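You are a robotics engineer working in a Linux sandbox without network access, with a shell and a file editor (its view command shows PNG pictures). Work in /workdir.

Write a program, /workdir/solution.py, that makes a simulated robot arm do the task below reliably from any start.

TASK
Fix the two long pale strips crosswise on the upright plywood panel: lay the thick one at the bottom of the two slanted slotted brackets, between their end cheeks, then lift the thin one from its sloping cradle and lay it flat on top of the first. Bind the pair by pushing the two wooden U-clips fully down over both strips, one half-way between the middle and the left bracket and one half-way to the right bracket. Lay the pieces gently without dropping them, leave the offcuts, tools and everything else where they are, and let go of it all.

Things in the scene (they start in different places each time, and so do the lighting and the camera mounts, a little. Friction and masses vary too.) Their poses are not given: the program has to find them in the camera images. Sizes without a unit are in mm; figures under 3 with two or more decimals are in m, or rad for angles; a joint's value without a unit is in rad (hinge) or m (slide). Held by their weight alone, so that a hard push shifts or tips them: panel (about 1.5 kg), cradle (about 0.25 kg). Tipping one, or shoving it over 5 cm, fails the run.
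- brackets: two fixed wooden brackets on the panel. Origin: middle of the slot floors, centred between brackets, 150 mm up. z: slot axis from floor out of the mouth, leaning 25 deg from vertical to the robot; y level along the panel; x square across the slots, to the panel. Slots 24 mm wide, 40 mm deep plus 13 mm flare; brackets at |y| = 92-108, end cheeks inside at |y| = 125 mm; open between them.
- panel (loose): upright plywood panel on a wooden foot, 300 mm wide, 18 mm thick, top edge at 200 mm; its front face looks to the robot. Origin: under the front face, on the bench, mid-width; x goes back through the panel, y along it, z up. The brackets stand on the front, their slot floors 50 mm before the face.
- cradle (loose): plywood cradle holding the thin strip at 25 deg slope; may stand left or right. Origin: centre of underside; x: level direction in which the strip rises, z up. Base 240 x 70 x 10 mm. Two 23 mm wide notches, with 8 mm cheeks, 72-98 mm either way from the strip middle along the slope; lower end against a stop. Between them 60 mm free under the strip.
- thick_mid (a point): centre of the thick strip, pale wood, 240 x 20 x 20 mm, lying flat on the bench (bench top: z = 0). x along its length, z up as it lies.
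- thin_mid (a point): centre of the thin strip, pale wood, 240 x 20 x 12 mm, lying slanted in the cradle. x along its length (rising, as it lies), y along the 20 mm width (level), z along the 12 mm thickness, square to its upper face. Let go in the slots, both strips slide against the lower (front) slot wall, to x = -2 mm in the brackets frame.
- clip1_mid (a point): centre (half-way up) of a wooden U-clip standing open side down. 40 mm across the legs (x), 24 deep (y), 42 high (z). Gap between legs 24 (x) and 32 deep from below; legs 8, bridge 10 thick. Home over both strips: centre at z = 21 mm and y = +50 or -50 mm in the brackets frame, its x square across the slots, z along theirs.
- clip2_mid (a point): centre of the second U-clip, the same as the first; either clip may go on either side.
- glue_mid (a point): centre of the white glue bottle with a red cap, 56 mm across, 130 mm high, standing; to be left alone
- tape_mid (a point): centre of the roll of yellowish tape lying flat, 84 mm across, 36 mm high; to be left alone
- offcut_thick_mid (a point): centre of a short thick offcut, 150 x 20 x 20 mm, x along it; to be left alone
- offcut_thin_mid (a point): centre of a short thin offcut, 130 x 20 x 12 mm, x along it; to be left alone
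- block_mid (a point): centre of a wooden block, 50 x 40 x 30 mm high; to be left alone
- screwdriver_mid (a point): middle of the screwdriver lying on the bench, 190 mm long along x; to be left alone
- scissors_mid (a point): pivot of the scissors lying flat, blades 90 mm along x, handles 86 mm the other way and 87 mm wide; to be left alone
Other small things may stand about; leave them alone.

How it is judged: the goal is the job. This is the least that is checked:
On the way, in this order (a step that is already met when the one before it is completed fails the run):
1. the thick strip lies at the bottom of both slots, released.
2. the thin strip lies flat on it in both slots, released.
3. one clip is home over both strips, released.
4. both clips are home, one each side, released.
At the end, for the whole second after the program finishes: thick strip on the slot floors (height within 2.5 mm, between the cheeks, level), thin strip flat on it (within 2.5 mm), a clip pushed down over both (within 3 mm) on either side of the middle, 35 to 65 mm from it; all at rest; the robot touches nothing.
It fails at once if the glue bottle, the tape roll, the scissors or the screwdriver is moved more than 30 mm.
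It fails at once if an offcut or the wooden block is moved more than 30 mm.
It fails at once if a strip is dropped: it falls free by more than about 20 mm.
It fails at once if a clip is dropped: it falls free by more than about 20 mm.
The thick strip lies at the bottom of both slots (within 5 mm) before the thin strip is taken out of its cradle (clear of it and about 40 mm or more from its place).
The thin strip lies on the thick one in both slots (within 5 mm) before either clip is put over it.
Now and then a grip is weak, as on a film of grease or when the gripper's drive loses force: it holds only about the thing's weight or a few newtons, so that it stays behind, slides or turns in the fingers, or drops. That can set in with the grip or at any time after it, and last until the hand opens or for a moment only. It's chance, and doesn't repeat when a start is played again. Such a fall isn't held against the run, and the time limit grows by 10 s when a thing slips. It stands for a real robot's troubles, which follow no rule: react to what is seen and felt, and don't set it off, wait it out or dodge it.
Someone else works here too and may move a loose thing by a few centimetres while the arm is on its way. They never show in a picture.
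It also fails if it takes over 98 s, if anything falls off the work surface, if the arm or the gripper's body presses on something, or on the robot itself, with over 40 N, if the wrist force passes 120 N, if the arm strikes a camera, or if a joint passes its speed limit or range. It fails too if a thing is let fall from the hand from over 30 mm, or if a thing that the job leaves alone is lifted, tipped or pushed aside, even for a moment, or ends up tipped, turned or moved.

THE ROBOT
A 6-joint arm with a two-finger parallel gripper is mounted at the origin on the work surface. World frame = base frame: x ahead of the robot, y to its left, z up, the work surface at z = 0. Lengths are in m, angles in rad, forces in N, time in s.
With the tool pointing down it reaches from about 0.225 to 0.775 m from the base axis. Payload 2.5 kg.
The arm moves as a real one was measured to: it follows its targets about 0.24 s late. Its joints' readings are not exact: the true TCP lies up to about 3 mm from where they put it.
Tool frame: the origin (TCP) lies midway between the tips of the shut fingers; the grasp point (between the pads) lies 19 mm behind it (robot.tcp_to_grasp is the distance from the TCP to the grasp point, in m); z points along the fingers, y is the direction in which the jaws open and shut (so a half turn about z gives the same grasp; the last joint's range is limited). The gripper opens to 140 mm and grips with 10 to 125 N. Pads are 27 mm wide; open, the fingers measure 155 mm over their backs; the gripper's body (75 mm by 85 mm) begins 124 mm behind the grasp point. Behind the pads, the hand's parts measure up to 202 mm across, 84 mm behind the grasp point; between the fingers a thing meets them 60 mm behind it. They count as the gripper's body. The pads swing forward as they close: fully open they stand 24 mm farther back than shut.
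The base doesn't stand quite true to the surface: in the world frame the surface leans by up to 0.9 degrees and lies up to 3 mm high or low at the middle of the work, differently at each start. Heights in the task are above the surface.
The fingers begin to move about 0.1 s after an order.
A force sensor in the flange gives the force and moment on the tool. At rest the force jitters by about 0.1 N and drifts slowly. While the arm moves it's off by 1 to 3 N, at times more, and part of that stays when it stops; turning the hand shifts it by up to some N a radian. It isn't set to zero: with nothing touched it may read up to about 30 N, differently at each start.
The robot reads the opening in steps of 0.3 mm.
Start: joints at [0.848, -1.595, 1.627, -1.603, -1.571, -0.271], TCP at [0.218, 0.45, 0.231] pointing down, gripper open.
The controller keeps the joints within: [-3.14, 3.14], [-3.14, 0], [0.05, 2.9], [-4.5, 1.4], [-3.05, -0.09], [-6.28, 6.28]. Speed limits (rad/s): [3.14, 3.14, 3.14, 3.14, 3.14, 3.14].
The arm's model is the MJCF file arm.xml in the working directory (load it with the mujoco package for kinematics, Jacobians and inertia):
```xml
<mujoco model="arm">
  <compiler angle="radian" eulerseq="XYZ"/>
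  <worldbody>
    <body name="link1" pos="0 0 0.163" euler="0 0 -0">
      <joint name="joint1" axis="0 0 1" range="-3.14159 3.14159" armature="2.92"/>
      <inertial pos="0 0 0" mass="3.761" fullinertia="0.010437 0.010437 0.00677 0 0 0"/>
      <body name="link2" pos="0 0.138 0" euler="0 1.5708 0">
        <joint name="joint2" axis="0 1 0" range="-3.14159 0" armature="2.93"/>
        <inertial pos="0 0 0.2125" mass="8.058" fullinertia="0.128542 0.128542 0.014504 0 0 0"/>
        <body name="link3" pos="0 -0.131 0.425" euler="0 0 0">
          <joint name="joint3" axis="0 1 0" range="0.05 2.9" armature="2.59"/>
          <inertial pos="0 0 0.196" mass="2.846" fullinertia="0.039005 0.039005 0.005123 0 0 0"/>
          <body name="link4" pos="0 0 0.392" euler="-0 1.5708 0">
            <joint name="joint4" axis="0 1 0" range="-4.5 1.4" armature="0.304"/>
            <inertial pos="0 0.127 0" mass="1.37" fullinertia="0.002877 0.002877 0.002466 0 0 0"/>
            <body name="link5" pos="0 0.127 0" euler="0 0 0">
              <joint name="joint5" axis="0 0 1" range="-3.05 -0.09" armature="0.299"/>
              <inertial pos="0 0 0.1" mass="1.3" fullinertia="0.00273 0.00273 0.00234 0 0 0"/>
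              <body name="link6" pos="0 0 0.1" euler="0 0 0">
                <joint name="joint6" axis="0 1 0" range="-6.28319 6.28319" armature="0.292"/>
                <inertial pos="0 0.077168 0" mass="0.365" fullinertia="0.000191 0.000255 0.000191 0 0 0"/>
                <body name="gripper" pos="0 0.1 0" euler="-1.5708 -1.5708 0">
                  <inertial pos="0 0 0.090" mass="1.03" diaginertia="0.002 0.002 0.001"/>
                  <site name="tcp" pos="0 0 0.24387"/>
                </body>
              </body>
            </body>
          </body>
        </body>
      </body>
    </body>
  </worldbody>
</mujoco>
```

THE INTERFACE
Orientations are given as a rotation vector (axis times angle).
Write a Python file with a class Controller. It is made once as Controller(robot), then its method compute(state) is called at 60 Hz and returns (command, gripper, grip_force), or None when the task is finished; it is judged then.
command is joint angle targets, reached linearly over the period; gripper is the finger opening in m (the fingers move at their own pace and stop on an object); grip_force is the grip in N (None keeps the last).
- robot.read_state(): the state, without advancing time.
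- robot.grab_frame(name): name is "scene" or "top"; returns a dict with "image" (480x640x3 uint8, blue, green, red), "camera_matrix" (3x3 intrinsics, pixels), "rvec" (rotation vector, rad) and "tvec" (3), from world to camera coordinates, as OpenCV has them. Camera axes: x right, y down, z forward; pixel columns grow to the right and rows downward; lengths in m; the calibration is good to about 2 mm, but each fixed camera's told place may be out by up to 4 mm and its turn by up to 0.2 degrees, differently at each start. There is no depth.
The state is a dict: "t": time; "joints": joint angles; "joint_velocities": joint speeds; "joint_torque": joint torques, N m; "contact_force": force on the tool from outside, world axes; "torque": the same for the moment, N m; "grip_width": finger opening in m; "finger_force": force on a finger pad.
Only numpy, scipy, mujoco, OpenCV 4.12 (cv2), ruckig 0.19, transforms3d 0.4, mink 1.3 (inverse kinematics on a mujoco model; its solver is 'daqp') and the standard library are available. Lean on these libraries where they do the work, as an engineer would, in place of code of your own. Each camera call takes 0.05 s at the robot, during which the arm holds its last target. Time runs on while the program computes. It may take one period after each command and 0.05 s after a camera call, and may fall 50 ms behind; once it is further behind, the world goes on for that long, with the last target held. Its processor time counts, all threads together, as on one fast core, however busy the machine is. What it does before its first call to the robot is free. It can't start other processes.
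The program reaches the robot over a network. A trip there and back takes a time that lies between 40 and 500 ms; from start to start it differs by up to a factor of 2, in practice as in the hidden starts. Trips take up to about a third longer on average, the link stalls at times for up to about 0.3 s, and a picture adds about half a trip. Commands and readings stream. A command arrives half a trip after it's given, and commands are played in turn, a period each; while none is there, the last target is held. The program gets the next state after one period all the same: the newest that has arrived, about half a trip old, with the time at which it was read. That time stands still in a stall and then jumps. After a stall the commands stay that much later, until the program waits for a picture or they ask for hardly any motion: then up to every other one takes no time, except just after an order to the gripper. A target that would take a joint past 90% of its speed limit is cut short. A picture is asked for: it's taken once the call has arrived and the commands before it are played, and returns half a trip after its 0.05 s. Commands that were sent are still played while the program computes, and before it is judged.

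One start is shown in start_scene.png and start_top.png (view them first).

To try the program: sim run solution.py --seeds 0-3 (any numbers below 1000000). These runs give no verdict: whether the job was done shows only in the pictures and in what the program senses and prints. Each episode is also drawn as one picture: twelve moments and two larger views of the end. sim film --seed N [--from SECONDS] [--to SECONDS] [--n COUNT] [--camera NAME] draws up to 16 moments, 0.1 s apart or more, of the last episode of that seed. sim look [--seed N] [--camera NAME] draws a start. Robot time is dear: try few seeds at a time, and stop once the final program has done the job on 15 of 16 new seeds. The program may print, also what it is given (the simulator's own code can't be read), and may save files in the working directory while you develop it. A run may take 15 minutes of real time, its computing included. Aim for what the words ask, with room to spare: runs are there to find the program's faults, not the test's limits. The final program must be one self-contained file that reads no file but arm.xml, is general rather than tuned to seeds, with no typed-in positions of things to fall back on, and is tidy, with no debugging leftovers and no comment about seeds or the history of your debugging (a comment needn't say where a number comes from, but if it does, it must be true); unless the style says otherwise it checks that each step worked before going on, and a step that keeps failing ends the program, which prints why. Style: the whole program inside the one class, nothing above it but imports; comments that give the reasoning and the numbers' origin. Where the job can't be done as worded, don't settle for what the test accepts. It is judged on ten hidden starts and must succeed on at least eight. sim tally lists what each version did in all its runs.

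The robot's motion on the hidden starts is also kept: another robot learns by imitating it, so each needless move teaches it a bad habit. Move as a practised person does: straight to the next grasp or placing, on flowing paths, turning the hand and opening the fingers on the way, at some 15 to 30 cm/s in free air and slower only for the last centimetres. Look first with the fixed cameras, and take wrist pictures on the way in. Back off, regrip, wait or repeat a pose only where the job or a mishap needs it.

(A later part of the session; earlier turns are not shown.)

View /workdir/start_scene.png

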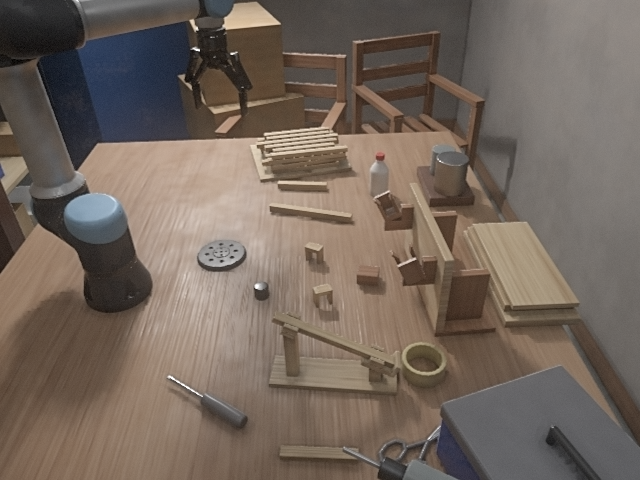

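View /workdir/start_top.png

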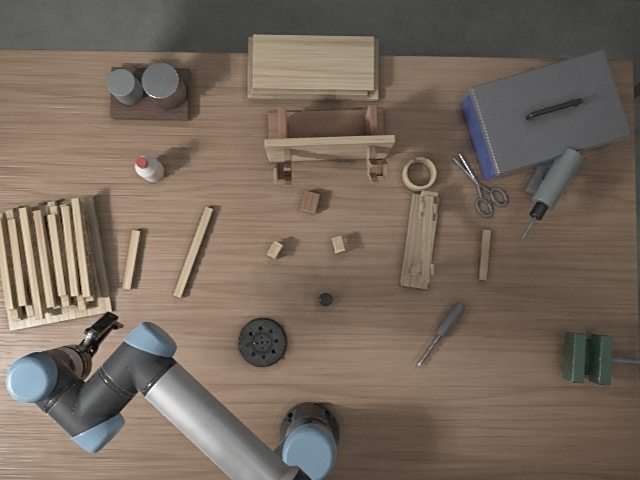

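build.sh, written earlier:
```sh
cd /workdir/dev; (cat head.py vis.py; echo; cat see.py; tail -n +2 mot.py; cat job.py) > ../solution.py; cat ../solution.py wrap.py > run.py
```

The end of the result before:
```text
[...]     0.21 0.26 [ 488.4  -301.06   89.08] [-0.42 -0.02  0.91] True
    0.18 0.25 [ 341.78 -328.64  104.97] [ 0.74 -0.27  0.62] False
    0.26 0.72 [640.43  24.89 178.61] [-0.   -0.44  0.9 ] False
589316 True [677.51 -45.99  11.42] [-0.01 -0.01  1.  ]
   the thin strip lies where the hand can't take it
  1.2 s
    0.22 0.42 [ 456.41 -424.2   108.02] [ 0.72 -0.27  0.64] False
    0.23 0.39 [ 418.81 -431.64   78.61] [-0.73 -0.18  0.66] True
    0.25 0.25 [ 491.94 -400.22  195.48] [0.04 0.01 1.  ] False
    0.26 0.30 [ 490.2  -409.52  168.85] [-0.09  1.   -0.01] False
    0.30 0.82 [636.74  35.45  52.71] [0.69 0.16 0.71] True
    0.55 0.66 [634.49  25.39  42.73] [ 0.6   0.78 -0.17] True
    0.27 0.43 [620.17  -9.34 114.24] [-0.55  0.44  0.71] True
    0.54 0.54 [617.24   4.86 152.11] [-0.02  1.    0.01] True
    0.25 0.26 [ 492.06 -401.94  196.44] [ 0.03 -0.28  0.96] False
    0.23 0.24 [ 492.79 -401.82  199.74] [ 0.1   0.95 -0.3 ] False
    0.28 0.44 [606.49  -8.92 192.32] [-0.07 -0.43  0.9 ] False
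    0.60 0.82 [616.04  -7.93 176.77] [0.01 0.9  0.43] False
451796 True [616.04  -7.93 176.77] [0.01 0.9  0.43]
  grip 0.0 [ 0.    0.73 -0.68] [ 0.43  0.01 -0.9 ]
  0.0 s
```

```bash
cd /workdir && sh dev/build.sh; wc -l solution.py; cat solution.py | sed -n 1,560p
```

```bash
cd /workdir && cat solution.py | sed -n '561,$p' | head -c 29000
```

```text
1123 solution.py
from collections import deque
from copy import copy
from itertools import product

import cv2
import mink
import mujoco
import numpy as np
import ruckig
from scipy.interpolate import BPoly


class Controller:
    """Lays two strips in the slotted brackets and binds them with two clips.

    Seeing: box models of the things are fitted to the edges in both pictures. The fingers are
    fitted too, which ties the cameras to the arm far better than the given calibration does;
    the clips, with 2 mm of play each way, need that.

    Moving: for each piece, one curve to just above it, a look (it may have been moved), the
    grasp, one curve to just above its seat, a look (it may have slipped), and a descent that is
    ended by touch. The next look checks the seat. A piece that gets away is sought and fetched.

    The job is a generator that yields once per control period. Units are m, rad, N and s,
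    except for the sizes of boxes, which are in mm.
    """

    class Record:
        """A bag of named values."""

        def __init__(self, **values):
            self.__dict__.update(values)

    class Mishap(Exception):
        """Arguments: a piece, and what went wrong with it that another try may mend."""

    class Failure(Exception):
        """The job cannot go on."""

    PERIOD = 1 / 60
    # The arm was measured to trail its target by a plain delay and a first-order lag of 0.13 s.
    # Leading the target by most of that lag makes it arrive without a long creep.
    LEAD = 0.11
    SQUEEZE = 25.0  # ample for these light pieces, yet a blocked one can still give way

    def __init__(self, robot):
        cv2.setNumThreads(1)
        self.build_shapes()
        self.start_calibration()
        self.load_arm()
        self.robot = robot
        self.state = robot.read_state()
        self.target, self.speed = np.array(self.state["joints"]), 0.0
        self.opening, self.squeeze = self.state["grip_width"], self.SQUEEZE
        self.forces = deque(maxlen=5)
        self.held = None
        self.exit = np.zeros(3)  # the direction in which the hand must leave its place
        self.script = self.job()

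    def compute(self, state):
        self.state, before = state, self.target
        self.forces.append(np.array(state["contact_force"]))
        try:
            next(self.script)
        except StopIteration:
            return None
        except self.Failure as why:
            print(f"Giving up: {why}.")
            return None
        lead = (self.target - before) * self.LEAD / self.PERIOD
        return self.target + lead, self.opening, self.squeeze

    # ------------------------------------------------------------------ geometry

    @staticmethod
    def pose(xyz=(0, 0, 0), turn=(0, 0, 0)):
        """4x4 transform from a position and a rotation vector."""
        T = np.eye(4)
        T[:3, :3] = cv2.Rodrigues(np.array(turn, float))[0]
        T[:3, 3] = xyz
        return T

    @staticmethod
    def apply(T, points):
        return points @ T[:3, :3].T + T[:3, 3]

    @staticmethod
    def turn_between(A, B):
        """Rotation vector, in world axes, that turns pose A into pose B."""
        return cv2.Rodrigues(B[:3, :3] @ A[:3, :3].T)[0].ravel()

    @staticmethod
    def lattice(xs, ys, zs):
        return np.stack(np.meshgrid(xs, ys, zs, indexing="ij"), -1).reshape(-1, 3).astype(float)

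    @staticmethod
    def within(reach, step):
        """Evenly spaced values from -reach to reach, zero among them."""
        return step * np.arange(-round(reach / step), round(reach / step) + 1)

    @staticmethod
    def distances(points, solids):
        """For each point, the distance to the nearest of the boxes; negative inside one."""
        into, halves = solids
        out = np.abs(into[:, :3, :3] @ points.T + into[:, :3, 3:]) - halves[..., None]
        return (np.linalg.norm(np.maximum(out, 0), axis=1) + np.minimum(out.max(1), 0)).min(0)

    def box(self, x, y, z, frame=np.eye(4)):
        """A box from its extents in mm: (pose of its centre, half sizes)."""
        span = np.array([x, y, z]) / 1000
        return frame @ self.pose(span.mean(1)), np.abs(span[:, 1] - span[:, 0]) / 2

    def shape(self, boxes, length=0.02, screens=(), pale=True):
        """A solid made of boxes, its edges cut into segments to look for in pictures.

        `screens` are rough boxes, which only hide what is behind them."""
        into = np.linalg.inv([T for T, _ in [*boxes, *screens]])
        halves = np.array([half for _, half in [*boxes, *screens]])
        rows = []
        for (T, half), i, s, t in product(boxes, range(3), (-1, 1), (-1, 1)):
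            along, u, v = T[:3, i], s * T[:3, (i + 1) % 3], t * T[:3, (i + 2) % 3]
            centre = T[:3, 3] + half[(i + 1) % 3] * u + half[(i + 2) % 3] * v
            n = max(1, round(2 * half[i] / length))
            for k in range(n if half[i] > 0.0035 else 0):  # shorter edges are not resolved
                # The vote lets a strip's short ends count beside its long sides.
                rows.append((centre + along * half[i] * ((2 * k + 1) / n - 1), along * half[i] / n,
                             (u, v), n ** -0.5))
        mids, spans, faces, votes = (np.array(column) for column in zip(*rows))
        # With two or four of the quadrants round it filled, a segment is a flush seam or buried.
        probes = mids[:, None] + 4e-4 * np.array(list(product((-1, 1), repeat=2))) @ faces
        filled = (self.distances(probes.reshape(-1, 3), (into, halves)) < 0).reshape(-1, 4).sum(1)
        faces *= (pale & (filled == 1))[:, None, None]
        real = filled % 2 == 1
        corners = np.concatenate([self.apply(T, self.lattice(*zip(-half, half))) for T, half in boxes])
        return self.Record(into=into, halves=halves, corners=corners, mids=mids[real],
                           spans=spans[real], faces=faces[real], votes=votes[real])

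    def gripper(self, opening):
        """Boxes of the fingers, as measured in pictures, and rough ones of the hand behind them."""
        half = 500 * opening
        # The pads swing on links of about 100 mm: fully open they stand 24 mm farther back.
        tip = np.sqrt(100 ** 2 - (half - 5) ** 2) - 101
        fingers = []
        bulk = [self.box((-38, 38), (-43, 43), (-245, -143)), self.box((-38, 38), (-38, 38), (-395, -245))]
        for s in (-1, 1):
            fingers += [self.box((-13.5, 13.5), (s * half, s * (half + 7)), (tip - 38, tip)),
                        self.box((-13.5, 13.5), (s * half, s * (half + 11)), (tip - 66, tip - 38))]
            bulk += [self.box((-18, 18), (s * 5, s * max(63, half + 32)), (-160, tip - 65))]
        return fingers, bulk

    def build_shapes(self):
        """Sizes are the task's; those it leaves out were measured in pictures."""
        box, lean = self.box, np.radians(25)
        self.brackets = slot = self.pose((-0.05, 0, 0.15), (0, -lean, 0))  # in the panel's frame
        panel = [box((0, 18), (-150, 150), (12, 200)), box((0, 128), (-150, 150), (0, 12))]
        for s in (-1, 1):
            y = (92 * s, 108 * s)
            panel += [box((18, 108), (101 * s, 119 * s), (12, 132)),  # gusset behind
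                      box((-65, 0), y, (110, 134)), box((-27, 0), y, (134, 168)),  # bracket's arm
                      box((-19, 19), (92 * s, 125 * s), (-12, 0), slot),  # floor
                      box((-19, -12), y, (0, 44), slot), box((12, 19), y, (0, 44), slot),  # walls
                      box((-19, 19), (125 * s, 133 * s), (-12, 40), slot)]  # end cheek
        self.notches = notches = self.pose((0, 0, 0.1), (0, -lean, 0))  # thin strip in the cradle
        cradle = [box((-120, 120), (-35, 35), (0, 10)),
                  box((68, 90), (-15, 15), (10, 118)), box((-90, -68), (-15, 15), (10, 42)),  # posts
                  box((72, 98), (-19.5, 19.5), (-18, -6), notches),  # floors
                  box((-128, -60), (-19.5, 19.5), (-18, -6), notches),
                  box((-128, -120), (-19.5, 19.5), (-6, 12), notches)]  # stop
        cradle += [box((72 * s, 98 * s), (11.5 * t, 19.5 * t), (-6, 4), notches)  # cheeks
                   for s, t in product((-1, 1), repeat=2)]
        thin = ((-120, 120), (-10, 10), (-6, 6))
        clip = [box((-20, 20), (-12, 12), (11, 21)),
                box((-20, -12), (-12, 12), (-21, 11)), box((12, 20), (-12, 12), (-21, 11))]
        self.shapes = {
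            "panel": self.shape(panel, 0.03),
            "cradle": self.shape(cradle),
            "full cradle": self.shape(cradle + [box(*thin, notches)]),
            "thick strip": self.shape([box((-120, 120), (-10, 10), (-10, 10))]),
            "thin strip": self.shape([box(*thin)]),
            "clip": self.shape(clip, 0.012),
            "block": self.shape([box((-25, 25), (-20, 20), (-15, 15))], 0.012, pale=False),
            "bottle": self.shape([box((-28, 28), (-28, 28), (-130, 0))])}

    # A body is a shape at the pose `local` on its parent: another body, the bench (None), or the
    # arm if it has `joints`. `slack` is how far off that pose may be along and about its own axes.

    def body(self, kind, local, parent=None):
        body = self.Record(kind=kind, shape=self.shapes[kind], joints=None, done=False)
        self.put(body, local, parent)
        return body

    def put(self, body, local, parent=None, flat=True):
        """Set a body on a parent or on the bench, where, if `flat`, it can only slide and turn."""
        body.local, body.parent, body.flat = local, parent, flat and parent is None
        body.slack = np.array([0.002, 0.001, 0.001, 0.01, 0.01, 0.01])
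        if body.flat:
            self.loosen(body, (0.01, 0.01, 2e-4, 1e-3, 1e-3, 0.1))

    @staticmethod
    def loosen(body, slack):
        """Set a body's slack, given in its parent's axes."""
        body.slack = np.abs(np.kron(np.eye(2), body.local[:3, :3].T)) @ slack

    def world(self, body):
        if body.joints is not None:
            return self.tool_pose(body.joints) @ body.local
        return (self.bench() if body.parent is None else self.world(body.parent)) @ body.local

    def solids(self, bodies):
        """The boxes of these bodies in the world."""
        return (np.concatenate([b.shape.into @ np.linalg.inv(self.world(b)) for b in bodies]),
                np.concatenate([b.shape.halves for b in bodies]))

    def overlaps(self, body, others):
        """Whether a body reaches well into another or into the bench: then it can't be there."""
        points = self.apply(self.world(body), body.shape.mids)
        return (self.distances(points, self.solids(others)).min() < -0.003
                or self.heights(points).min() < -0.005)

    def heights(self, points):
        return self.apply(np.linalg.inv(self.bench()), points)[:, 2]

    def resting(self, kind, top):
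        """Pose on the bench, but for place and yaw, of a thing with its direction `top` up."""
        axis = np.cross(top, (0, 0, 1))
        axis = axis / np.linalg.norm(axis) if axis.any() else np.array([1.0, 0, 0])
        return self.pose((0, 0, -(self.shapes[kind].corners @ top).min()), axis * np.arccos(top[2]))

    # ------------------------------------------------------------------ fitting shapes to pictures

    TOP, SCENE, BENCH, JOINTS = slice(0, 6), slice(6, 12), slice(12, 18), slice(18, 24)
    MIDDLE = np.array([0.5, 0.0, 0.0])  # the bench's lean is taken about this point

    def start_calibration(self):
        """Errors of both cameras, the bench and the joint readings, estimated along with poses.

        Each standard deviation is about half of the bound that the task states."""
        camera = [0.0025] * 3 + [0.0018] * 3
        bench = [1e-6, 1e-6, 0.002, 0.008, 0.008, 1e-6]
        self.errors = np.zeros(24)
        self.error_cov = np.diag(np.square(camera + camera + bench + [0.001] * 6))

    def bench(self):
        e = self.errors[self.BENCH]
        return self.pose(self.MIDDLE + e[:3], e[3:]) @ self.pose(-self.MIDDLE)

    def develop(self, name, frame):
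        """Prepare a picture: brightness and colour channels, and a field that describes edges."""
        # Shadows change the brightness but hardly the hue, so colour is weighted up.
        mix = np.array([[0.2, 0.5, 0.3], [0, -2, 2], [-1.2, 1.2, 0]], np.float32)
        image = cv2.transform(frame["image"].astype(np.float32), mix)
        light = cv2.blur(image[..., 0], (15, 15)) + 20
        gx, gy = (cv2.Scharr(image, -1, *order, scale=1 / 32) for order in ((1, 0), (0, 1)))
        xx, yy, xy = (cv2.transform(g, np.ones((1, 3))) for g in (gx * gx, gy * gy, gx * gy))
        # Two channels hold the edge's doubled angle, the same whichever side is brighter; two
        # tell which side that is. Dividing by the strongest edge nearby makes faint and bold
        # edges count alike, down to the noise.
        scale = cv2.dilate(xx + yy, np.ones((3, 3))) + (0.04 * light) ** 2
        root = np.sqrt(scale)
        field = cv2.merge([(xx - yy) / scale, 2 * xy / scale, gx[..., 0] / root, gy[..., 0] / root])
        field -= cv2.blur(field, (21, 21))  # removes the bench's grain
        return self.Record(image=image, light=light, field=field, K=frame["camera_matrix"],
                           told=np.linalg.inv(self.pose(frame["tvec"], frame["rvec"])),
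                           errors=self.TOP if name == "top" else self.SCENE)

    def camera(self, view):
        """Projection matrix and place of a camera, with its estimated error taken out."""
        e, eye = self.errors[view.errors], view.told[:3, 3]
        T = self.pose(eye + e[:3], e[3:]) @ self.pose(-eye) @ view.told
        return view.K @ np.linalg.inv(T)[:3], T[:3, 3]

    @staticmethod
    def project(P, points):
        h = points @ P[:, :3].T + P[:, 3]
        return h[..., :2] / h[..., 2:]

    @staticmethod
    def in_sight(eye, points, solids):
        """Slab test of the lines from the eye to the points against boxes."""
        into, halves = solids
        start = (into[:, :3, :3] @ eye + into[:, :3, 3])[..., None]
        ray = into[:, :3, :3] @ (points - eye).T + 1e-12
        mid, reach = -start / ray, (halves[..., None] - 1e-4) / np.abs(ray)
        enter, leave = (mid - reach).max(1), (mid + reach).min(1)
        return ~((enter < leave) & (enter < 1)).any(0)

    def edges(self, view, body, solids):
        """The edge segments of a body that a camera sees: in the world and in the picture."""
        P, eye = self.camera(view)
        T, shape = self.world(body), body.shape
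        mids, spans = self.apply(T, shape.mids), shape.spans @ T[:3, :3].T
        uv = self.project(P, mids)
        half = self.project(P, mids + spans) - uv
        length = np.linalg.norm(half, axis=1) + 1e-9
        normal = half[:, ::-1] * (1, -1) / length[:, None]
        # Pale wood lit from above: an edge is brighter on the side of a face that looks up.
        # Without this, a strip's lower edges and its shadow pass for the strip.
        faces = shape.faces @ T[:3, :3].T
< truncated lines 300-311 >
...np.array([np.cos(2 * a), np.sin(2 * a),
                                   0.5 * bright * np.cos(a), 0.5 * bright * np.sin(a)])
        h = (mids @ P[:, :3].T + P[:, 3]).astype(np.float32)
        g = (shifts @ P[:, :3].T).astype(np.float32)
        u, v, w = (g[:, k, None] + h[:, k] for k in range(3))
        seen = cv2.remap(field, u / w, v / w, cv2.INTER_LINEAR)
        return seen.reshape(len(shifts), -1) @ wanted.T.astype(np.float32).ravel()

    def rectangles(self, view, size, height, area, yaws, count):
        """Best (x, y, yaw) of a level rectangle of this size and height in a picture."""
        field = cv2.GaussianBlur(view.field, (0, 0), 0.8)
        P = self.camera(view)[0] @ self.bench()
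        sides = [((t * size[0], s * size[1] / 2, 0), (s * 1e-3, 0, 0))
                 for s in (-1, 1) for t in np.linspace(-0.42, 0.42, 6)]
        sides += [((s * size[0] / 2, t * size[1], 0), (0, -s * 1e-3, 0))
                  for s in (-1, 1) for t in (-0.25, 0.25)]
        mids, spans = np.array(sides).transpose(1, 0, 2)
        xs, ys = (np.arange(*span, 0.004) for span in area)
        shifts, scores = self.lattice(xs, ys, 0), []
        for yaw in yaws:
            T = self.pose((0, 0, height), (0, 0, yaw))
            # The normals point outward. In shade the inside need not be brighter: a weak vote.
            scores.append(self.sweep(field, P, self.apply(T, mids), spans @ T[:3, :3].T, -0.3, 1, shifts))
        best, turn = np.max(scores, 0), np.argmax(scores, 0)
        peaks = np.flatnonzero(best == cv2.dilate(best.reshape(len(xs), -1), np.ones((7, 7))).ravel())
        return [(*shifts[i, :2], yaws[turn[i]]) for i in peaks[np.argsort(-best[peaks])[:count]]]

    def search(self, views, body, others, shifts, turns, margin=0.1):
        """Give a body the shift and turn (world axes) at which its edges agree best.

        Leaves the mean agreement in its `score`."""
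        solids, T = self.solids([body, *others]), self.world(body)
        seen = [self.edges(view, body, solids) for view in views]
        scores = np.zeros((len(turns), len(shifts)), np.float32)
        for row, turn in zip(scores, turns):
            R = self.pose(turn=turn)[:3, :3]
            for view, e in zip(views, seen):
                if len(e.mids):
                    row += self.sweep(view.field, e.P, (e.mids - T[:3, 3]) @ R.T + T[:3, 3],
                                      e.spans @ R.T, e.bright, e.votes, shifts)
        # A place well away from the expected one has to be better by the margin.
        size = np.abs(body.shape.mids).max()
        away = np.hypot(np.linalg.norm(shifts, axis=1), size * np.linalg.norm(turns, axis=1)[:, None])
        i, j = np.unravel_index((scores * (1 - margin * np.tanh(away / 0.006))).argmax(), scores.shape)
        moved = self.pose(T[:3, 3] + shifts[j], turns[i]) @ self.pose(-T[:3, 3]) @ T
        body.local = body.local @ np.linalg.inv(T) @ moved
        # A mostly hidden place must not win on the strength of a few chance edges.
        body.score = scores[i, j] / max(sum(e.votes.sum() for e in seen), 0.6 * body.shape.votes.sum())

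    def slide(self, views, body, others, reach, swing):
        """Search over shifts along the bench and turns on it, in steps of about a pixel."""
        grid, R = self.within(reach, 0.0022), self.bench()[:3, :3]
        shifts = self.lattice(grid, grid, 0) @ R.T
        for twin in (other for other in others if other.shape is body.shape):
            apart = np.linalg.norm(self.world(body)[:3, 3] + shifts - self.world(twin)[:3, 3], axis=1)
            shifts = shifts[apart >= min(0.025, apart.max())]
        turns = self.within(swing, 0.0025 / np.abs(body.shape.mids).max())
        self.search(views, body, others, shifts, turns[:, None] * R[:, 2])

    def detect(self, views, kind, rest, area, others, count, outline=None, ends=1, swing=np.pi / 2):
        """Places on the bench where a thing may lie in the pose `rest`, the likeliest first.

        Its `outline` (size, middle), a level rectangle, is sought in the first view at yaws within
        +-swing; each one found is then scored with the whole shape, turned `ends` ways."""
        if outline is None:
            extent = np.ptp(self.apply(rest, self.shapes[kind].corners), axis=0)
            outline = extent[:2], (0, 0, extent[2])
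        size, middle = outline
        step = 0.007 / max(size)
        places = self.rectangles(views[0], size, middle[2], area, self.within(swing, step), count)
        found = []
        for (x, y, yaw), k in product(places, range(ends)):
            place = self.pose((x, y, 0), (0, 0, yaw + 2 * np.pi * k / ends))
            body = self.body(kind, place @ self.pose((-middle[0], -middle[1], 0)) @ rest)
            self.slide(views, body, others, 0.015, step)
            if not self.overlaps(body, others):
                found.append(body)
        return sorted(found, key=lambda body: -body.score)

    def match(self, view, e, reach):
        """For each segment: the offset (px) of the real edge, a weight, and whether it's crowded."""
        step, rows = 0.25, np.arange(len(e.uv))
        offsets = self.within(1.5 * reach + 2.5, step)
        at = (e.uv[:, None, None] + np.linspace(-0.8, 0.8, 5)[:, None, None] * e.half[:, None, None]
              + offsets[:, None] * e.normal[:, None, None]).astype(np.float32)
        colour = cv2.remap(view.image, at.reshape(-1, len(offsets), 2), None, cv2.INTER_CUBIC)
        colour = colour.reshape(len(rows), 5, -1, 3).mean(1)
        light = cv2.remap(view.light, e.uv[:, None].astype(np.float32), None, cv2.INTER_NEAREST) + 1
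        offsets, contrast = offsets[2:-2], np.linalg.norm(colour[:, 4:] - colour[:, :-4], axis=2) / light
        # All segments are first shifted together, so that none takes its neighbour's edge.
        shifts = self.lattice(self.within(reach, 0.5), self.within(reach, 0.5), 0)[:, :2]
        index = np.rint((shifts @ e.normal.T - offsets[0]) / step).astype(int)
        evened = contrast / (cv2.dilate(contrast, np.ones((1, 17))) + 0.05)
        total = evened[rows, index].mean(1) - 0.02 * (shifts ** 2).sum(1) / (reach ** 2 + 1)
        away = offsets[1:-1] - (e.normal @ shifts[total.argmax()])[:, None]
        left, mid, right = contrast[:, :-2], contrast[:, 1:-1], contrast[:, 2:]
        merit = mid * np.exp(-0.5 * away ** 2) * ((mid > left) & (mid >= right) & (np.abs(away) < 1.5))
        k = merit.argmax(1)
        a, b, c = left[rows, k], mid[rows, k], right[rows, k]
        offset = offsets[k + 1] + step * (a - c) / np.minimum(2 * (a - 2 * b + c), -1e-9)
        weight = (merit[rows, k] > 0) * b ** 2 / (b ** 2 + 0.06 ** 2)
        # Parallel edges under 2.5 px apart blur into one, which lies on neither.
        gap = e.uv[None] - e.uv[:, None]
        across = np.abs(np.einsum("ijk,ik->ij", gap, e.normal))
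        along = np.abs(np.einsum("ijk,ik->ij", gap, e.half)) / e.length[:, None]
        crowded = ((np.abs(e.normal @ e.normal.T) > 0.95) & (across > 0.3) & (across < 2.5)
                   & (along < 1.5 * e.length[:, None])).any(1)
        return np.where(weight > 0, offset, 0), weight, crowded

    @staticmethod
    def twists(R, centre):
        """World motions (v, w) for unit shifts along and turns about the axes R at a centre."""
        return np.block([[R, np.cross(centre, R.T).T], [np.zeros((3, 3)), R]])

    def motions(self, body, bodies):
        """How each unknown of a fit moves a body: its own pose, and that of all that carries it."""
        motion = np.zeros((6, 24 + 6 * len(bodies)))
        if body.parent is not None:
            motion = self.motions(body.parent, bodies)
        elif body.joints is not None:
            self.tool_pose(body.joints)
            motion[:, self.JOINTS] = np.c_[np.cross(self.data.xanchor, self.data.xaxis), self.data.xaxis].T
        else:
            motion[:, self.BENCH] = self.twists(np.eye(3), self.MIDDLE)
        if body in bodies:
            T, k = self.world(body), 24 + 6 * bodies.index(body)
            motion[:, k:k + 6] = self.twists(T[:3, :3], T[:3, 3])
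        return motion

    def fit(self, views, bodies, others, reaches=(2, 1, 0), learn=True):
        """Gauss-Newton fit of the bodies' poses, and of the calibration, to the edges seen.

        Each round looks `reach` px around. Leaves in each body its `support`: the share of its
        edges that are found where they should be."""
        prior = np.diag(np.r_[np.zeros(24), np.concatenate([b.slack for b in bodies]) ** -2.0])
        prior[:24, :24] = np.linalg.inv(self.error_cov) * (1 if learn else 1e4)
        errors, origins, x = self.errors, [b.local for b in bodies], np.zeros(len(prior))
        for reach in reaches:
            solids = self.solids([*bodies, *others])
            rows = [(np.zeros((0, len(x))), [], [], [], [])]
            for (i, body), view in product(enumerate(bodies), views):
                e = self.edges(view, body, solids)
                if len(e.mids) >= 3:
                    motion = self.motions(body, bodies)
                    motion[:, view.errors] = -self.twists(np.eye(3), view.told[:3, 3])
                    # Pixels along the normal per metre that the segment moves.
                    pull = e.normal @ e.P[:2, :3] - (e.normal * e.uv).sum(1)[:, None] * e.P[2, :3]
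                    pull /= (e.mids @ e.P[2, :3] + e.P[2, 3])[:, None]
                    rows.append((np.c_[pull, np.cross(e.mids, pull)] @ motion,
                                 *self.match(view, e, reach), np.full(len(pull), i)))
            J, offset, weight, crowded, owner = (np.concatenate(column) for column in zip(*rows))
            trust = weight * np.where(crowded, 0.15, 1) / 0.5 ** 2  # an edge is taken as good to 0.5 px
            miss = np.zeros(len(J))
            for _ in range(4):  # Cauchy weights drop shadows and grain that were taken for edges
                w = trust / (1 + (miss / 0.5) ** 2)
                H = prior + J.T @ (J * w[:, None])
                step = np.linalg.solve(H, J.T @ (w * offset) - prior @ x)
                miss = offset - J @ step
            x += step
            if learn:
                self.errors = errors + x[:24]
            for i, body in enumerate(bodies):
                body.local = origins[i] @ self.pose(*x[24 + 6 * i:30 + 6 * i].reshape(2, 3))
                found = (weight * np.exp(-0.5 * (miss / 0.6) ** 2))[owner == i]
                body.support = found.sum() / (len(found) + 2)
        if learn:
            self.error_cov = np.linalg.inv(H)[:24, :24]

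    # ------------------------------------------------------------------ keeping track of things

    UP = np.array([0.0, 0.0, 1.0])

    def things(self, but=None):
        return [b for b in (self.panel, self.cradle, *self.pieces, *self.bystanders) if b is not but]

    def slots(self):
        return self.world(self.panel) @ self.brackets

    def hand(self):
        """The fingers as a body to fit, with the rest of the robot as screens."""
        joints = np.array(self.state["joints"])
        fingers, screens = self.gripper(self.state["grip_width"])
        screens += self.links(joints)
        # Only the length of the fingers is in any doubt; other errors are the calibration's.
        return self.Record(shape=self.shape(fingers, 0.01, screens, pale=False), local=np.eye(4),
                           parent=None, joints=joints, slack=np.array([1, 1, 7, 1, 1, 1]) * 1e-4)

    def pictures(self):
        frames = {name: self.robot.grab_frame(name) for name in ("top", "scene")}
        self.state = self.robot.read_state()
        # Let the calibration give a little each time, since it is only right locally.
        camera = [3e-4] * 3 + [1e-4] * 3
        self.error_cov += np.diag(np.square(camera + camera + [0] * 6 + [2e-4] * 6))
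        return [self.develop(name, frame) for name, frame in frames.items()], self.hand()

    def survey(self):
        """Find everything on the part of the bench that lies before the robot."""
        views, hand = self.pictures()

        def best(name, found):
            if not found or found[0].score < self.SEEN:
                raise self.Failure(f"the {name} is not to be seen")
            return found[0]

        # The panel faces the robot. Being large, it also brings the two cameras to agree.
        self.panel = best("panel", self.detect(
            views[:1], "panel", np.eye(4), ((0.5, 0.9), (-0.25, 0.25)), [hand], 5,
            outline=((0.018, 0.3), (0.009, 0, 0.2)), swing=0.7))
        self.fit(views, [self.panel], [hand], reaches=(5, 2, 1))
        known, area = [hand, self.panel], ((0.3, self.panel.local[0, 3] - 0.04), (-0.42, 0.42))
        self.cradle = self.body("cradle", best("cradle", self.detect(
            views, "full cradle", np.eye(4), area, known, 10,
            outline=((0.24, 0.07), (0, 0, 0.01)), ends=2)).local)
        thin = self.body("thin strip", self.notches, self.cradle)
        known += [self.cradle, thin]

        def lying(kind, count):
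            return self.detect(views, kind, self.resting(kind, self.UP), area, known, count)

        thick = best("thick strip", lying("thick strip", 10))
        known.append(thick)
        found = lying("clip", 20)
        clips = [best("clip", found)]
        clips.append(best("second clip", [
            c for c in found if np.linalg.norm((c.local - clips[0].local)[:3, 3]) > 0.025]))
        known += clips
        # Of the things to leave alone, the block is near the clips and the bottle is tall.
        # Shadows, the clips' above all, have outlines like the block's; but its wood is redder.
        blocks = [block for block in lying("block", 20)
                  if min(np.linalg.norm((block.local - clip.local)[:3, 3]) for clip in clips) > 0.055]
        for block in blocks:
            block.score += 2 * self.redness(views[0], block)
        self.bystanders = [b for b in sorted(blocks, key=lambda b: -b.score)[:1] if b.score > 1.5 * self.SEEN]
        self.bystanders += self.bottles(views[0])

        # The left clip goes on first: the scene camera, on the right, then has a free view of each.
        self.pieces = [thick, thin, *sorted(clips, key=lambda clip: -clip.local[1, 3])]
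        homes = [self.pose((-0.002, 0, z), (0, 0, np.pi / 2)) for z in (0.01, 0.026)]
        homes += [self.pose((-0.002, y, 0.021)) for y in (0.05, -0.05)]
        for piece, home in zip(self.pieces, homes):
            piece.home, piece.done, piece.checked, piece.tries = home, False, False, 0
            piece.last_rest = copy(piece)
        self.fit(views, [self.panel, self.cradle, *self.pieces], [hand])
        self.start_places = [piece.local for piece in self.pieces]
        self.earlier = views

    def redness(self, top, body):
        """How much redder a small thing's top is than the bench around it, for its brightness."""
        P, ratios = self.camera(top)[0], []
        for reach in (0.012, 0.07):
            grid = self.within(reach, reach / 3)
```

```text
            uv = self.project(P, self.apply(self.world(body), self.lattice(grid, grid, body.local[2, 3])))
            colour = cv2.remap(top.image, uv[None].astype(np.float32), None, cv2.INTER_LINEAR)[0]
            ratios.append(np.median(colour[:, 1] / (colour[:, 0] + 1)))
        return ratios[0] - ratios[1]

    def bottles(self, top):
        """The glue bottle, known by its red cap, 130 mm up."""
        light, red, yellow = cv2.split(top.image)
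        cap = ((red > 0.75 * light + 15) & (yellow < 10)).astype(np.uint8)
        _, _, stats, middles = cv2.connectedComponentsWithStats(cap)
        P, eye = self.camera(top)
        rays = [np.linalg.solve(P[:, :3], (*uv, 1))
                for uv, area in zip(middles[1:], stats[1:, cv2.CC_STAT_AREA]) if area > 20]
        return [self.body("bottle", self.pose(eye + ray * (0.13 - eye[2]) / ray[2])) for ray in rays]

    SEEN = 0.22  # least score for a thing to count as found
    SUPPORTED = 0.4  # least support for a fitted pose to be believed

    def look(self, wanted):
        """Take pictures and update the poses that matter now: the `wanted` piece's, the panel's
        and those of the pieces on it. Raises a Mishap if the piece last let go is not seated."""
        views, hand = self.pictures()
        if self.held is not None:
            self.check_grip()
        self.slide(views, self.panel, [hand, *self.things(self.panel)], 0.004, 0)
        if self.panel.score < self.SEEN:
            self.slide(views, self.panel, [hand, *self.things(self.panel)], 0.05, 0.15)
        self.fit(views, [hand, self.panel], self.things(self.panel), reaches=(3, 1))
        bodies = [hand, self.panel, *(p for p in self.pieces if p.done or p is wanted)]
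        if wanted.parent is self.cradle:
            bodies.append(self.cradle)

        for body in bodies[2:]:
            others = [hand, *self.things(body)]
            if body is self.held:
                body.parent = hand
                self.search_hand(views, body, others)
            elif body.flat:  # it may have been moved a few centimetres
                self.slide(views, body, others, 0.055, 0.25)
            elif body.done and not body.checked:
                self.search_seat(views, body, others)
        self.fit(views, bodies, [b for b in self.things() if b not in bodies], reaches=(1, 1, 0))

        for piece in self.pieces:
            if piece.done and not piece.checked:
                piece.done = piece.checked = self.seated(piece)
                if not piece.done:
                    raise self.Mishap(piece, "is not seen to lie in its seat")
        return views

    def search_hand(self, views, piece, others):
        """Look for the held piece. Between the pads it can only slide, and turn about their axis."""
        R, before = self.world(piece.parent)[:3, :3], piece.local
        slides = np.arange(-0.016 if self.grip.pushed else 0, 0.017, 0.002)  # outward, unless pushed in
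        if piece.kind == "clip":
            # The hand hides it from above, and from the side a slide along the strips looks like
            # one downward. But it hangs under the pads, so down is the way it goes.
            shifts, turns = slides[:, None] * R[:, 2], np.zeros((1, 3))
        else:
            shifts = self.lattice(self.within(0.03, 0.002), 0, slides) @ R.T
            turns = self.within(0.6, 0.025)[:, None] * R[:, 1]
        self.search(views, piece, others, shifts, turns, margin=0.3)
        if not np.allclose(piece.local, before):
            self.loosen(piece, (0.003, 2e-4, 0.002, 0.005, 0.02, 0.003))

    def search_seat(self, views, piece, others):
        """Look for a piece in its seat, or caught above it, perhaps by one end."""
        R = self.slots()[:3, :3]
        shifts = self.lattice(self.within(0.004, 0.002), self.within(0.015, 0.003), np.arange(0, 0.045, 0.002))
        turns = self.within(0.24, 0.03)[:, None] * R[:, 0]
        self.search(views, piece, others, shifts @ R.T, turns, margin=0.35)

    def seat_error(self, piece):
        """The piece's place relative to its seat, in the brackets' axes."""
        return (np.linalg.inv(self.slots()) @ self.world(piece) - piece.home)[:3, 3]

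    def seated(self, piece):
        """Whether it is seen in its seat, and level. Caught on an edge, it would be far
        too high, so the limits can leave room for the error of seeing."""
        limits = (0.005, 0.012 if piece.kind == "clip" else 0.007, 0.004)
        _, lean, upright = self.world(piece)[:3, 2] @ self.slots()[:3, :3]
        return (piece.support > self.SUPPORTED and (np.abs(self.seat_error(piece)) < limits).all()
                and upright > 0.95 and abs(lean) * np.abs(piece.shape.mids).max() < 0.004)

    def fallen_strips(self, views, piece, area, others):
        """Poses of a strip that may lie anyhow, also with an end up on something.

        A line in the top picture puts it in one plane through that camera; the other picture
        then tells its height and slope in this plane."""
        eye, found = self.camera(views[0])[1], []
        for x, y, yaw in self.rectangles(views[0], (0.23, 0.021), 0.02, area, self.within(np.pi / 2, 0.03), 8):
            for roll in (0, np.pi / 2) if piece.kind == "thin strip" else (0, np.pi / 4):
                place = self.pose((x, y, 0.01), (0, 0, yaw))
                body = self.body(piece.kind, place @ self.pose(turn=(roll, 0, 0)))
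                along, ray = place[:3, 0], (eye - place[:3, 3]) / (eye[2] - 0.01)
                axis = np.cross(along, ray) / np.linalg.norm(np.cross(along, ray))
                shifts = self.lattice(self.within(0.04, 0.004), np.arange(-0.004, 0.2, 0.003), 0)
                self.search(views, body, others[:1], shifts[:, :2] @ (along, ray),
                            self.within(0.9, 0.03)[:, None] * axis)
                for axis in range(3):
                    self.search(views, body, others, self.lattice(*[self.within(0.004, 0.002)] * 3),
                                self.within((0.6, 0.04, 0.04)[axis], (0.15, 0.01, 0.01)[axis])[:, None]
                                * self.world(body)[:3, axis])
                self.put(body, body.local, flat=False)
                found.append(body)
        return found

    def seek(self, piece, everywhere):
        """Find a piece again where it last rested or, if asked, everywhere. True if found."""
        views, hand = self.pictures()
        others = [hand, *self.things(piece)]
        self.slide(views, self.panel, [b for b in others if b is not self.panel], 0.03, 0.1)
        self.fit(views, [self.panel], [hand], learn=False)
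        stayed = copy(piece.last_rest)
        if stayed.flat:
            self.slide(views, stayed, others, 0.03, 0.3)
        else:
            self.search(views, stayed, others, self.lattice(*[self.within(0.002, 0.002)] * 3), np.zeros((1, 3)))
        self.fit(views, [stayed], others, learn=False)
        found = [stayed] if stayed.support > 0.5 and stayed.score > 0.35 else []
        if everywhere:
            # At a new place its edges are new: take away those seen before it was picked up.
            changes = [copy(view) for view in views]
            for change, before in zip(changes, self.earlier):
                change.field = change.field - 0.7 * before.field
            area = ((0.3, self.panel.local[0, 3] + 0.03), (-0.48, 0.48))
            if piece.kind == "clip":
                x, y = self.panel.local[:2, 3]
                under = ((x - 0.1, x + 0.03), (y - 0.2, y + 0.2))  # only seen from the side
                for top, ends in (((0, 0, 1), 1), ((0, 1, 0), 4), ((1, 0, 0), 2), ((0, 0, -1), 1)):
                    rest = self.resting("clip", np.array(top, float))
                    found += self.detect(changes, "clip", rest, area, others, 12, ends=ends)[:2]
                    found += self.detect(changes[::-1], "clip", rest, under, others, 4, ends=ends)[:1]
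            else:
                found += self.fallen_strips(changes, piece, area, others)
            seats = [piece.home]
            if piece.kind == "thin strip":  # it also fits the slots on edge
                seats.append(self.pose((-0.004, 0, 0.004)) @ piece.home @ self.pose(turn=(np.pi / 2, 0, 0)))
            for seat in seats:
                found.append(self.body(piece.kind, self.brackets @ seat, self.panel))
                self.search_seat(changes, found[-1], others)
            for body in found:
                self.fit(views, [body], others, learn=False)
            found = [body for body in found if body.score > self.SEEN and body.support > self.SUPPORTED
                     and not self.overlaps(body, others[1:])]
        if not found:
            return False
        body = max(found, key=lambda body: body.score + body.support)
        self.put(piece, body.local, body.parent, body.flat)
        piece.support = body.support
        self.settle(piece)
        # The thick strip's edges can pass for the thin one on top of it: only a grip can tell.
        piece.done = piece.checked = piece.kind != "thin strip" and self.seated(piece)
        if piece.done:
            self.put(piece, np.linalg.inv(self.world(self.panel)) @ self.world(piece), self.panel)
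        return True

    def settle(self, piece):
        """Name a strip's axes so that z is up if its symmetry allows; lay it flat if it nearly is."""
        if piece.kind == "clip":
            return
        rolls = np.arange(0, 2 * np.pi, np.pi / 2 if piece.kind == "thick strip" else np.pi)
        roll = max((self.pose(turn=(a, 0, 0)) for a in rolls), key=lambda R: (self.world(piece) @ R)[2, 2])
        piece.local = piece.local @ roll
        heights = self.heights(self.apply(self.world(piece), piece.shape.corners))
        if piece.parent is None and np.sort(heights)[3] < 0.005:
            up = piece.local[2, :3]
            rest = self.resting(piece.kind, np.round(up / np.abs(up).max() * 0.51))
            yaw = np.arctan2(piece.local[1, 0], piece.local[0, 0])
            self.put(piece, self.pose((*piece.local[:2, 3], 0), (0, 0, yaw)) @ rest)

    # ------------------------------------------------------------------ moving the arm

    def load_arm(self):
        self.model = mujoco.MjModel.from_xml_path("arm.xml")
        self.data = mujoco.MjData(self.model)
        self.solver = mink.Configuration(self.model)
        self.reach_task = mink.FrameTask("tcp", "site", position_cost=1.0, orientation_cost=0.3)
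        self.limits = [mink.ConfigurationLimit(self.model)]

    def tool_pose(self, joints):
        """Where the tool really is at these joint readings, as far as the calibration knows."""
        self.data.qpos[:] = joints + self.errors[self.JOINTS]
        mujoco.mj_kinematics(self.model, self.data)
        T = self.pose(self.data.site_xpos[0])
        T[:3, :3] = self.data.site_xmat[0].reshape(3, 3)
        return T

    def links(self, joints):
        """Rough boxes of the upper arm, the forearm and the wrist, in the tool's frame."""
        to_tool, boxes = np.linalg.inv(self.tool_pose(joints)), []
        for link, extents in {"link2": ((-55, 55), (-60, 60), (-60, 485)),
                              "link3": ((-40, 40), (-45, 45), (-55, 430)),
                              "link4": ((-38, 38), (0, 165), (-50, 45)),
                              "link5": ((-38, 38), (-40, 40), (0, 135))}.items():
            T = self.pose(self.data.body(link).xpos)
            T[:3, :3] = self.data.body(link).xmat.reshape(3, 3)
            boxes.append(self.box(*extents, to_tool @ T))
        return boxes

    def aim(self, T):
        """Set the joint targets for a tool pose near the last one."""
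        self.solver.update(self.target + self.errors[self.JOINTS])
        self.reach_task.set_target(mink.SE3.from_matrix(T))
        for _ in range(2):
            step = mink.solve_ik(self.solver, [self.reach_task], 1.0, "daqp", 1e-7, limits=self.limits)
            self.solver.integrate_inplace(step, 1.0)
        self.target = self.solver.q - self.errors[self.JOINTS]

    def effort(self, T):
        """The turn that a tool pose takes, and a penalty for winding up the last joint."""
        turn = self.turn_between(self.tool_pose(self.target), T)
        return np.linalg.norm(turn) + 2 * max(0, abs(self.target[5] - turn[2]) - 4)

    def path(self, goal, via=(), turn_from=0.0, turn_until=0.95):
        """A Bezier curve from the present target to a tool pose, drawn toward the points `via`.

        The hand turns from `turn_from` metres along it until the share `turn_until` of it."""
        start = self.tool_pose(self.target)
        points = np.array([start[:3, 3], *via, goal[:3, 3]])
        curve = BPoly(points[:, None], [0, 1])(np.linspace(0, 1, 600))
        arc = np.r_[0, np.cumsum(np.linalg.norm(np.diff(curve, axis=0), axis=1) + 1e-9)]
        turn, begin = self.turn_between(start, goal), min(0.4, turn_from / arc[-1])

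        def at(share):
            u = np.clip((share - begin) / (turn_until - begin), 0, 1)
            T = self.pose(turn=turn * u * u * (3 - 2 * u)) @ start
            T[:3, 3] = [np.interp(share * arc[-1], arc, column) for column in curve.T]
            return T

        # The eased turn peaks at 1.5 times its mean rate.
        return self.Record(at=at, length=arc[-1], turn_rate=1.5 * np.linalg.norm(turn) / (turn_until - begin))

    def follow(self, path, speed, end_speed=0.0, stop=lambda: False):
        """Move along a path. Returns True if `stop` said so, and the arm has braked early."""
        length = max(path.length, speed * path.turn_rate / 1.5)  # turn at no more than 1.5 rad/s
        timer = ruckig.Ruckig(1, self.PERIOD)
        request, now = ruckig.InputParameter(1), ruckig.OutputParameter(1)
        request.current_velocity = [self.speed]
        request.target_position, request.target_velocity = [length], [end_speed]
        request.max_velocity, request.max_acceleration, request.max_jerk = [speed], [0.7], [5.0]
        stopped, result = False, ruckig.Result.Working
        while result == ruckig.Result.Working:
            result = timer.update(request, now)
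            now.pass_to_input(request)
            self.aim(path.at(min(1, now.new_position[0] / length)))
            yield
            if not stopped and stop():
                stopped, result = True, ruckig.Result.Working
                request.control_interface = ruckig.ControlInterface.Velocity
                request.target_velocity = [0.0]
                request.max_acceleration, request.max_jerk = [2.0], [25.0]
        self.speed = 0.0 if stopped else end_speed
        return stopped

    def travel(self, goal, entry, stop=lambda: False):
        """Go to a tool pose on the lowest clear curve: out along `self.exit`, in against `entry`."""
        start, end = self.tool_pose(self.target)[:3, 3], goal[:3, 3]
        distance = np.linalg.norm(end - start)
        # Two control points in line keep the first 15 mm or so straight.
        out, self.exit = min(0.05, 0.25 * distance) * self.exit, np.zeros(3)
        first = [start + out, start + 2 * out] if out.any() else []
        last = end + min(0.08, 0.25 * distance) * entry
        fingers, bulk = self.gripper(self.opening if self.held is None else self.state["grip_width"])
        points = np.concatenate([self.apply(T, self.lattice(*zip(-h, h))) for T, h in fingers + bulk[:1]])
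        if self.held is not None:
            points = np.r_[points, self.apply(self.held.local, self.held.shape.mids[::2])]
        solids, shares = self.solids(self.things(self.held)), np.linspace(0, 1, 24)
        tried = []
        for arch in np.arange(0, 0.5, 0.06):  # up and toward the robot, away from the brackets
            middle = (start + 2 * out + last) / 2 + arch * np.array([-0.4, 0, 0.9])
            path = self.path(goal, [*first, middle, last], 0.025 * len(first) / 2)
            spots = np.concatenate([self.apply(path.at(share), points) for share in shares])
            room = self.distances(spots, solids).reshape(len(shares), -1).min(1)
            # Keep 30 mm of room, also for a thing that is moved meanwhile; less toward the two
            # ends, where the way must come close.
            wanted = np.minimum(0.7 * room[0] + 0.2 * (path.length * shares - 0.025),
                                0.7 * room[-1] + 0.2 * (path.length * (1 - shares) - 0.025))
            tried.append(((room - np.minimum(0.03, wanted)).min(), path))
            if tried[-1][0] > -0.002:
                break
        return (yield from self.follow(max(tried, key=lambda t: t[0])[1], 0.28, stop=stop))

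    def wait(self, seconds, until=lambda: False):
        for _ in range(round(seconds / self.PERIOD)):
            if until():
                return True
            yield
        return False

    def feel(self, direction):
        """Returns a function that tells the force gained since now, along a world direction."""
        zero = np.mean(self.forces, 0)  # the sensor's offset changes with every move
        return lambda: (np.mean(list(self.forces)[-2:], 0) - zero) @ direction

    def usable(self, T, opening, piece):
        """Whether the arm can take a tool pose, and come in to it, clear of all but the piece."""
        if T[2, 2] > -0.55:  # the hand would lie too flat
            return False
        before, path = self.target, self.path(T)
        for share in np.linspace(0.125, 1, 8):
            self.aim(path.at(share))
        joints, self.target = self.target, before
        # With the elbow bent much beyond 2.5 rad, the wrist comes against the shoulder.
        if not 0.4 < joints[2] < 2.5 or np.abs(self.tool_pose(joints) - T).max() > 0.002:
            return False
        fingers, bulk = self.gripper(opening)
        robot = self.Record(shape=self.shape(fingers + bulk + self.links(joints)[1:], 0.04),
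                            parent=None, joints=None)
        others = self.things(piece)
        theirs = np.concatenate([self.apply(self.world(b), b.shape.mids) for b in others])
        for back in (0, 0.045):
            robot.local = np.linalg.inv(self.bench()) @ T @ self.pose((0, 0, -back))
            ours = self.apply(self.world(robot), np.r_[robot.shape.mids, robot.shape.corners])
            # The fingertips may come closest to the bench, whose height is well known.
            if (self.heights(ours).min() < 0.001 or self.distances(ours, self.solids(others)).min() < 0.004
                    or self.distances(theirs, self.solids([robot])).min() < 0.004):
                return False
        return True

    # ------------------------------------------------------------------ the job

    def grips(self, piece):
        """All ways to take a piece as it lies, each with a cost.

        The usual grip is square to the top face, across a strip's width or a clip's legs: that
        centres the piece in the hand in the very direction in which its seat is tight. A piece
        that lies otherwise is set down first, with the direction `new_top` up."""
        T, clip = self.world(piece), piece.kind == "clip"
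        extent, axes = np.ptp(piece.shape.corners, axis=0), np.eye(3)
        top = max([*axes[0 if clip else 1:], *-axes[0 if clip else 1:]], key=lambda a: T[2, :3] @ a)
        height = extent @ np.abs(top)
        for jaws in (a for a in (*axes, *-axes) if a @ top == 0 and (clip or a[0] == 0)):
            ready = top[2] == 1 and jaws[0 if clip else 1] != 0
            width, side = extent @ np.abs(jaws), np.cross(jaws, top)
            if clip:
                deep = 0.022 if ready else 0.017 if height > 0.03 else 0.01  # of the tips under the top
            else:
                # The tips stay 2.5 mm short of the thin strip's underside, so as not to land on
                # the thick one. On edge it is held high, to be rolled over.
                deep = min(0.013, height - 0.0025) if ready else 0.008
            # Leaning, shifting along a strip and opening less get round things nearby. A hand
            # rolled a little about a strip clears the brackets above, and the pads then right it.
            for lean, (along, roll), play in product(
                    np.radians((0, 25, -25, 45, -45)),
                    [(0, 0)] if clip else product((0, 0.03, -0.03, 0.06, -0.06), (0, 0.2, -0.2)),
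                    (0.026 if clip else 0.034, 0.012)):
                back = np.cos(lean) * top + np.sin(lean) * side
                grip = self.pose((height / 2 - deep + 0.018 * abs(roll)) * top + along * side)
                grip[:3, :3] = np.c_[np.cross(back, jaws), jaws, -back]
                cost, new_top = 2 * abs(lean) + 20 * abs(along) + 6 * abs(roll) + 0.5 * (play < 0.02), None
                if not ready and not clip:
                    new_top = np.cos(0.75) * top + np.sin(0.75) * jaws  # on its corner: it falls flat
                elif not ready:
                    # Taken leaning 45 degrees one way and put down leaning the other way, a clip
                    # comes a quarter turn nearer to upright. Else it is only moved into the open.
                    turned = abs(lean) > 0.7 and np.sign(lean) * side[2] > top[2]
                    new_top, cost = (np.sign(lean) * side, cost + 3) if turned else (top, cost + 8)
                yield self.Record(pose=T @ grip @ self.pose(turn=(roll, 0, 0)), in_hand=np.linalg.inv(grip),
                                  width=width, opening=width + play, deep=deep, new_top=new_top,
                                  cost=cost, pushed=False, sagging=0)

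    def best_grip(self, piece):
        grips = list(self.grips(piece))
        for grip in sorted(grips, key=lambda grip: grip.cost + 0.3 * self.effort(grip.pose)):
            if self.usable(grip.pose, grip.opening, piece):
                return grip
        raise self.Failure(f"the {piece.kind} lies where the hand can't take it")

    def pick(self, piece):
        above = self.pose((0, 0, -0.045))
        grip = self.best_grip(piece)
        for _ in range(3):
            self.opening, aimed = grip.opening, grip.pose
            yield from self.travel(aimed @ above, -aimed[:3, 2])
            views = self.look(piece)
            if piece.support < self.SUPPORTED:
                raise self.Mishap(piece, "is not where it was")
            grip = self.best_grip(piece)
            if np.linalg.norm(self.turn_between(aimed, grip.pose)) < 0.3:
                break
        self.earlier, piece.last_rest = views, copy(piece)

        # Go slowly from where a finger could land on the piece: the arm is stiff and stops late.
        self.opening, up = grip.opening, -grip.pose[:3, 2]
        near, felt = self.pose((grip.deep + 0.004) * up) @ grip.pose, self.feel(up)
        via = [grip.pose[:3, 3] + h * up for h in (0.042, 0.03)]
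        self.exit = up
        if ((yield from self.follow(self.path(near, via, 0, 0.7), 0.1, 0.033, lambda: felt() > 8))
                or (yield from self.follow(self.path(grip.pose), 0.033, 0, lambda: felt() > 8))):
            yield from self.follow(self.path(grip.pose @ above), 0.15)
            raise self.Mishap(piece, "is not where the fingers went")
        self.opening = 0.0
        yield from self.wait(1.5, lambda: self.state["finger_force"] > 0.5 * self.SQUEEZE
                             or self.state["grip_width"] < grip.width + 0.0005)
        if abs(self.state["grip_width"] - grip.width) > 0.005:
            raise self.Mishap(piece, "was not caught by the fingers")

        self.put(piece, grip.in_hand, self.hand())
        self.loosen(piece, (0.001 if piece.kind == "clip" else 0.003, 2e-4, 0.001, 0.005, 0.004, 0.003))
        self.held, self.grip = piece, grip

    def lost(self):
        """Watch the grip: squeeze harder if it is felt to sag. True once the piece is gone."""
        if self.state["finger_force"] < 0.4 * self.SQUEEZE:
            self.grip.sagging += 1
            if self.grip.sagging > 8:  # longer than the force takes to build up
                self.squeeze = 2.5 * self.SQUEEZE
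        return self.state["grip_width"] < self.grip.width - 0.006

    def check_grip(self):
        if self.lost():
            raise self.Mishap(self.held, "slipped out of the fingers")

    def seat_pose(self, piece, height=0.0, across=0.0):
        """The tool pose that holds the piece at this height over its seat."""
        if piece.kind != "clip":
            across += 0.0015  # clear of both walls; it slides to the front one when let go
        slots = self.slots()
        T = slots @ self.pose((across, 0, height)) @ piece.home
        outward = slots[:3, 1] * np.sign(piece.home[1, 3])
        # Either way round will do, but a hand that leans must lean away from the near bracket.
        return min((T @ self.pose(turn=(0, 0, yaw)) @ np.linalg.inv(piece.local) for yaw in (0, np.pi)),
                   key=lambda T: self.effort(T) + 30 * max(0, -T[:3, 2] @ outward - 0.3))

    def carry(self, piece, height):
        """Bring the piece over its seat and see how it lies in the hand."""
        for _ in range(3):
            yield from self.travel(self.seat_pose(piece, height), self.slots()[:3, 2], self.lost)
            self.check_grip()
            self.look(piece)
            goal, now = self.seat_pose(piece, height), self.tool_pose(self.target)
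            if np.linalg.norm((goal - now)[:3, 3]) < 0.012 and self.effort(goal) - self.effort(now) < 0.15:
                return

    def lower(self, goal, up):
        """Let the held piece down to a tool pose until it is felt to bear. False if that came early."""
        creep, felt = 0.008, self.feel(up)
        near = self.pose(0.0035 * up) @ goal
        height = (self.tool_pose(self.target) - goal)[:3, 3] @ up
        via = [goal[:3, 3] + (height - h) * up for h in (0.005, 0.016)]  # line up at once
        self.exit, bore = up, []

        def bearing(force):
            if felt() > force:
                bore.append((self.tool_pose(self.state["joints"]) - goal)[:3, 3] @ up)
            return bore or self.lost()

        if not (yield from self.follow(self.path(near, via, 0, 0.4), 0.06, creep, lambda: bearing(7))):
            # Touch is acted on some 0.25 s late, and the arm gives about 1 mm per 10 N: at a
            # creep the push ends near 15 N. In a weak grip the piece slides, and is never felt.
            felt = self.feel(up)
            for depth in np.arange(0, 0.012, creep * self.PERIOD)[1:]:
                self.aim(self.pose(-depth * up) @ near)
                yield
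                if bearing(3.5):
                    break
        self.speed, self.grip.pushed = 0.0, True
        self.check_grip()
        return not bore or bore[0] < 0.009  # the edges that it can catch on are 20 mm or more up

    def let_go(self, play):
        self.opening, self.squeeze = self.grip.width + play, self.SQUEEZE
        if not (yield from self.wait(2, lambda: self.state["grip_width"] > self.grip.width + 0.002)):
            raise self.Failure("the fingers do not open")
        self.held, self.exit = None, -self.tool_pose(self.target)[:3, 2]

    def place(self, piece):
        # The strips wait higher than the flares reach, the clips 20 mm over the strips.
        height = {"thick strip": 0.07, "thin strip": 0.05, "clip": 0.052}[piece.kind]
        for across in (0, 0, 0.0018, -0.0018):  # if it keeps catching, try a little to each side
            yield from self.carry(piece, height)
            if (yield from self.lower(self.seat_pose(piece, 0, across), self.slots()[:3, 2])):
                break
        else:
            raise self.Failure(f"the {piece.kind} does not go into its seat")
        yield from self.let_go(0.016)
        self.put(piece, self.brackets @ piece.home, self.panel)
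        piece.done, piece.checked = True, False

    def set_down(self, piece):
        """Put a fallen piece back on the bench in a pose from which it can be taken properly."""
        clip, top, ways = piece.kind == "clip", self.grip.new_top, []
        here = piece.last_rest.local
        if clip:  # in the open, where the clips stood; or, to be turned over, where it lies
            places = self.start_places[2:] + ([here] if here[2, :3] @ top < 0.5 else [])
            turns = np.arange(0, 2 * np.pi, np.pi / 6)
        else:  # where the thick strip lay
            places, turns = self.start_places[:1], (0, np.pi)
        for start, turn in product(places, turns):
            spot, yaw = start[:2, 3], np.arctan2(start[1, 0], start[0, 0]) + turn
            place = self.pose((*spot, 0), (0, 0, yaw))
            local = place @ self.resting(piece.kind, top)
            T = self.bench() @ local @ np.linalg.inv(piece.local)
            cost = self.effort(T) + 5 * np.linalg.norm(spot - here[:2, 3])
            ways.append((cost, T, local if clip else place @ self.resting(piece.kind, self.UP)))
        play = 0.016 if clip else 0.006

        def handy(T, local):
            """The hand has room to put the piece there, and to go on with it from there."""
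            there = self.body(p
```

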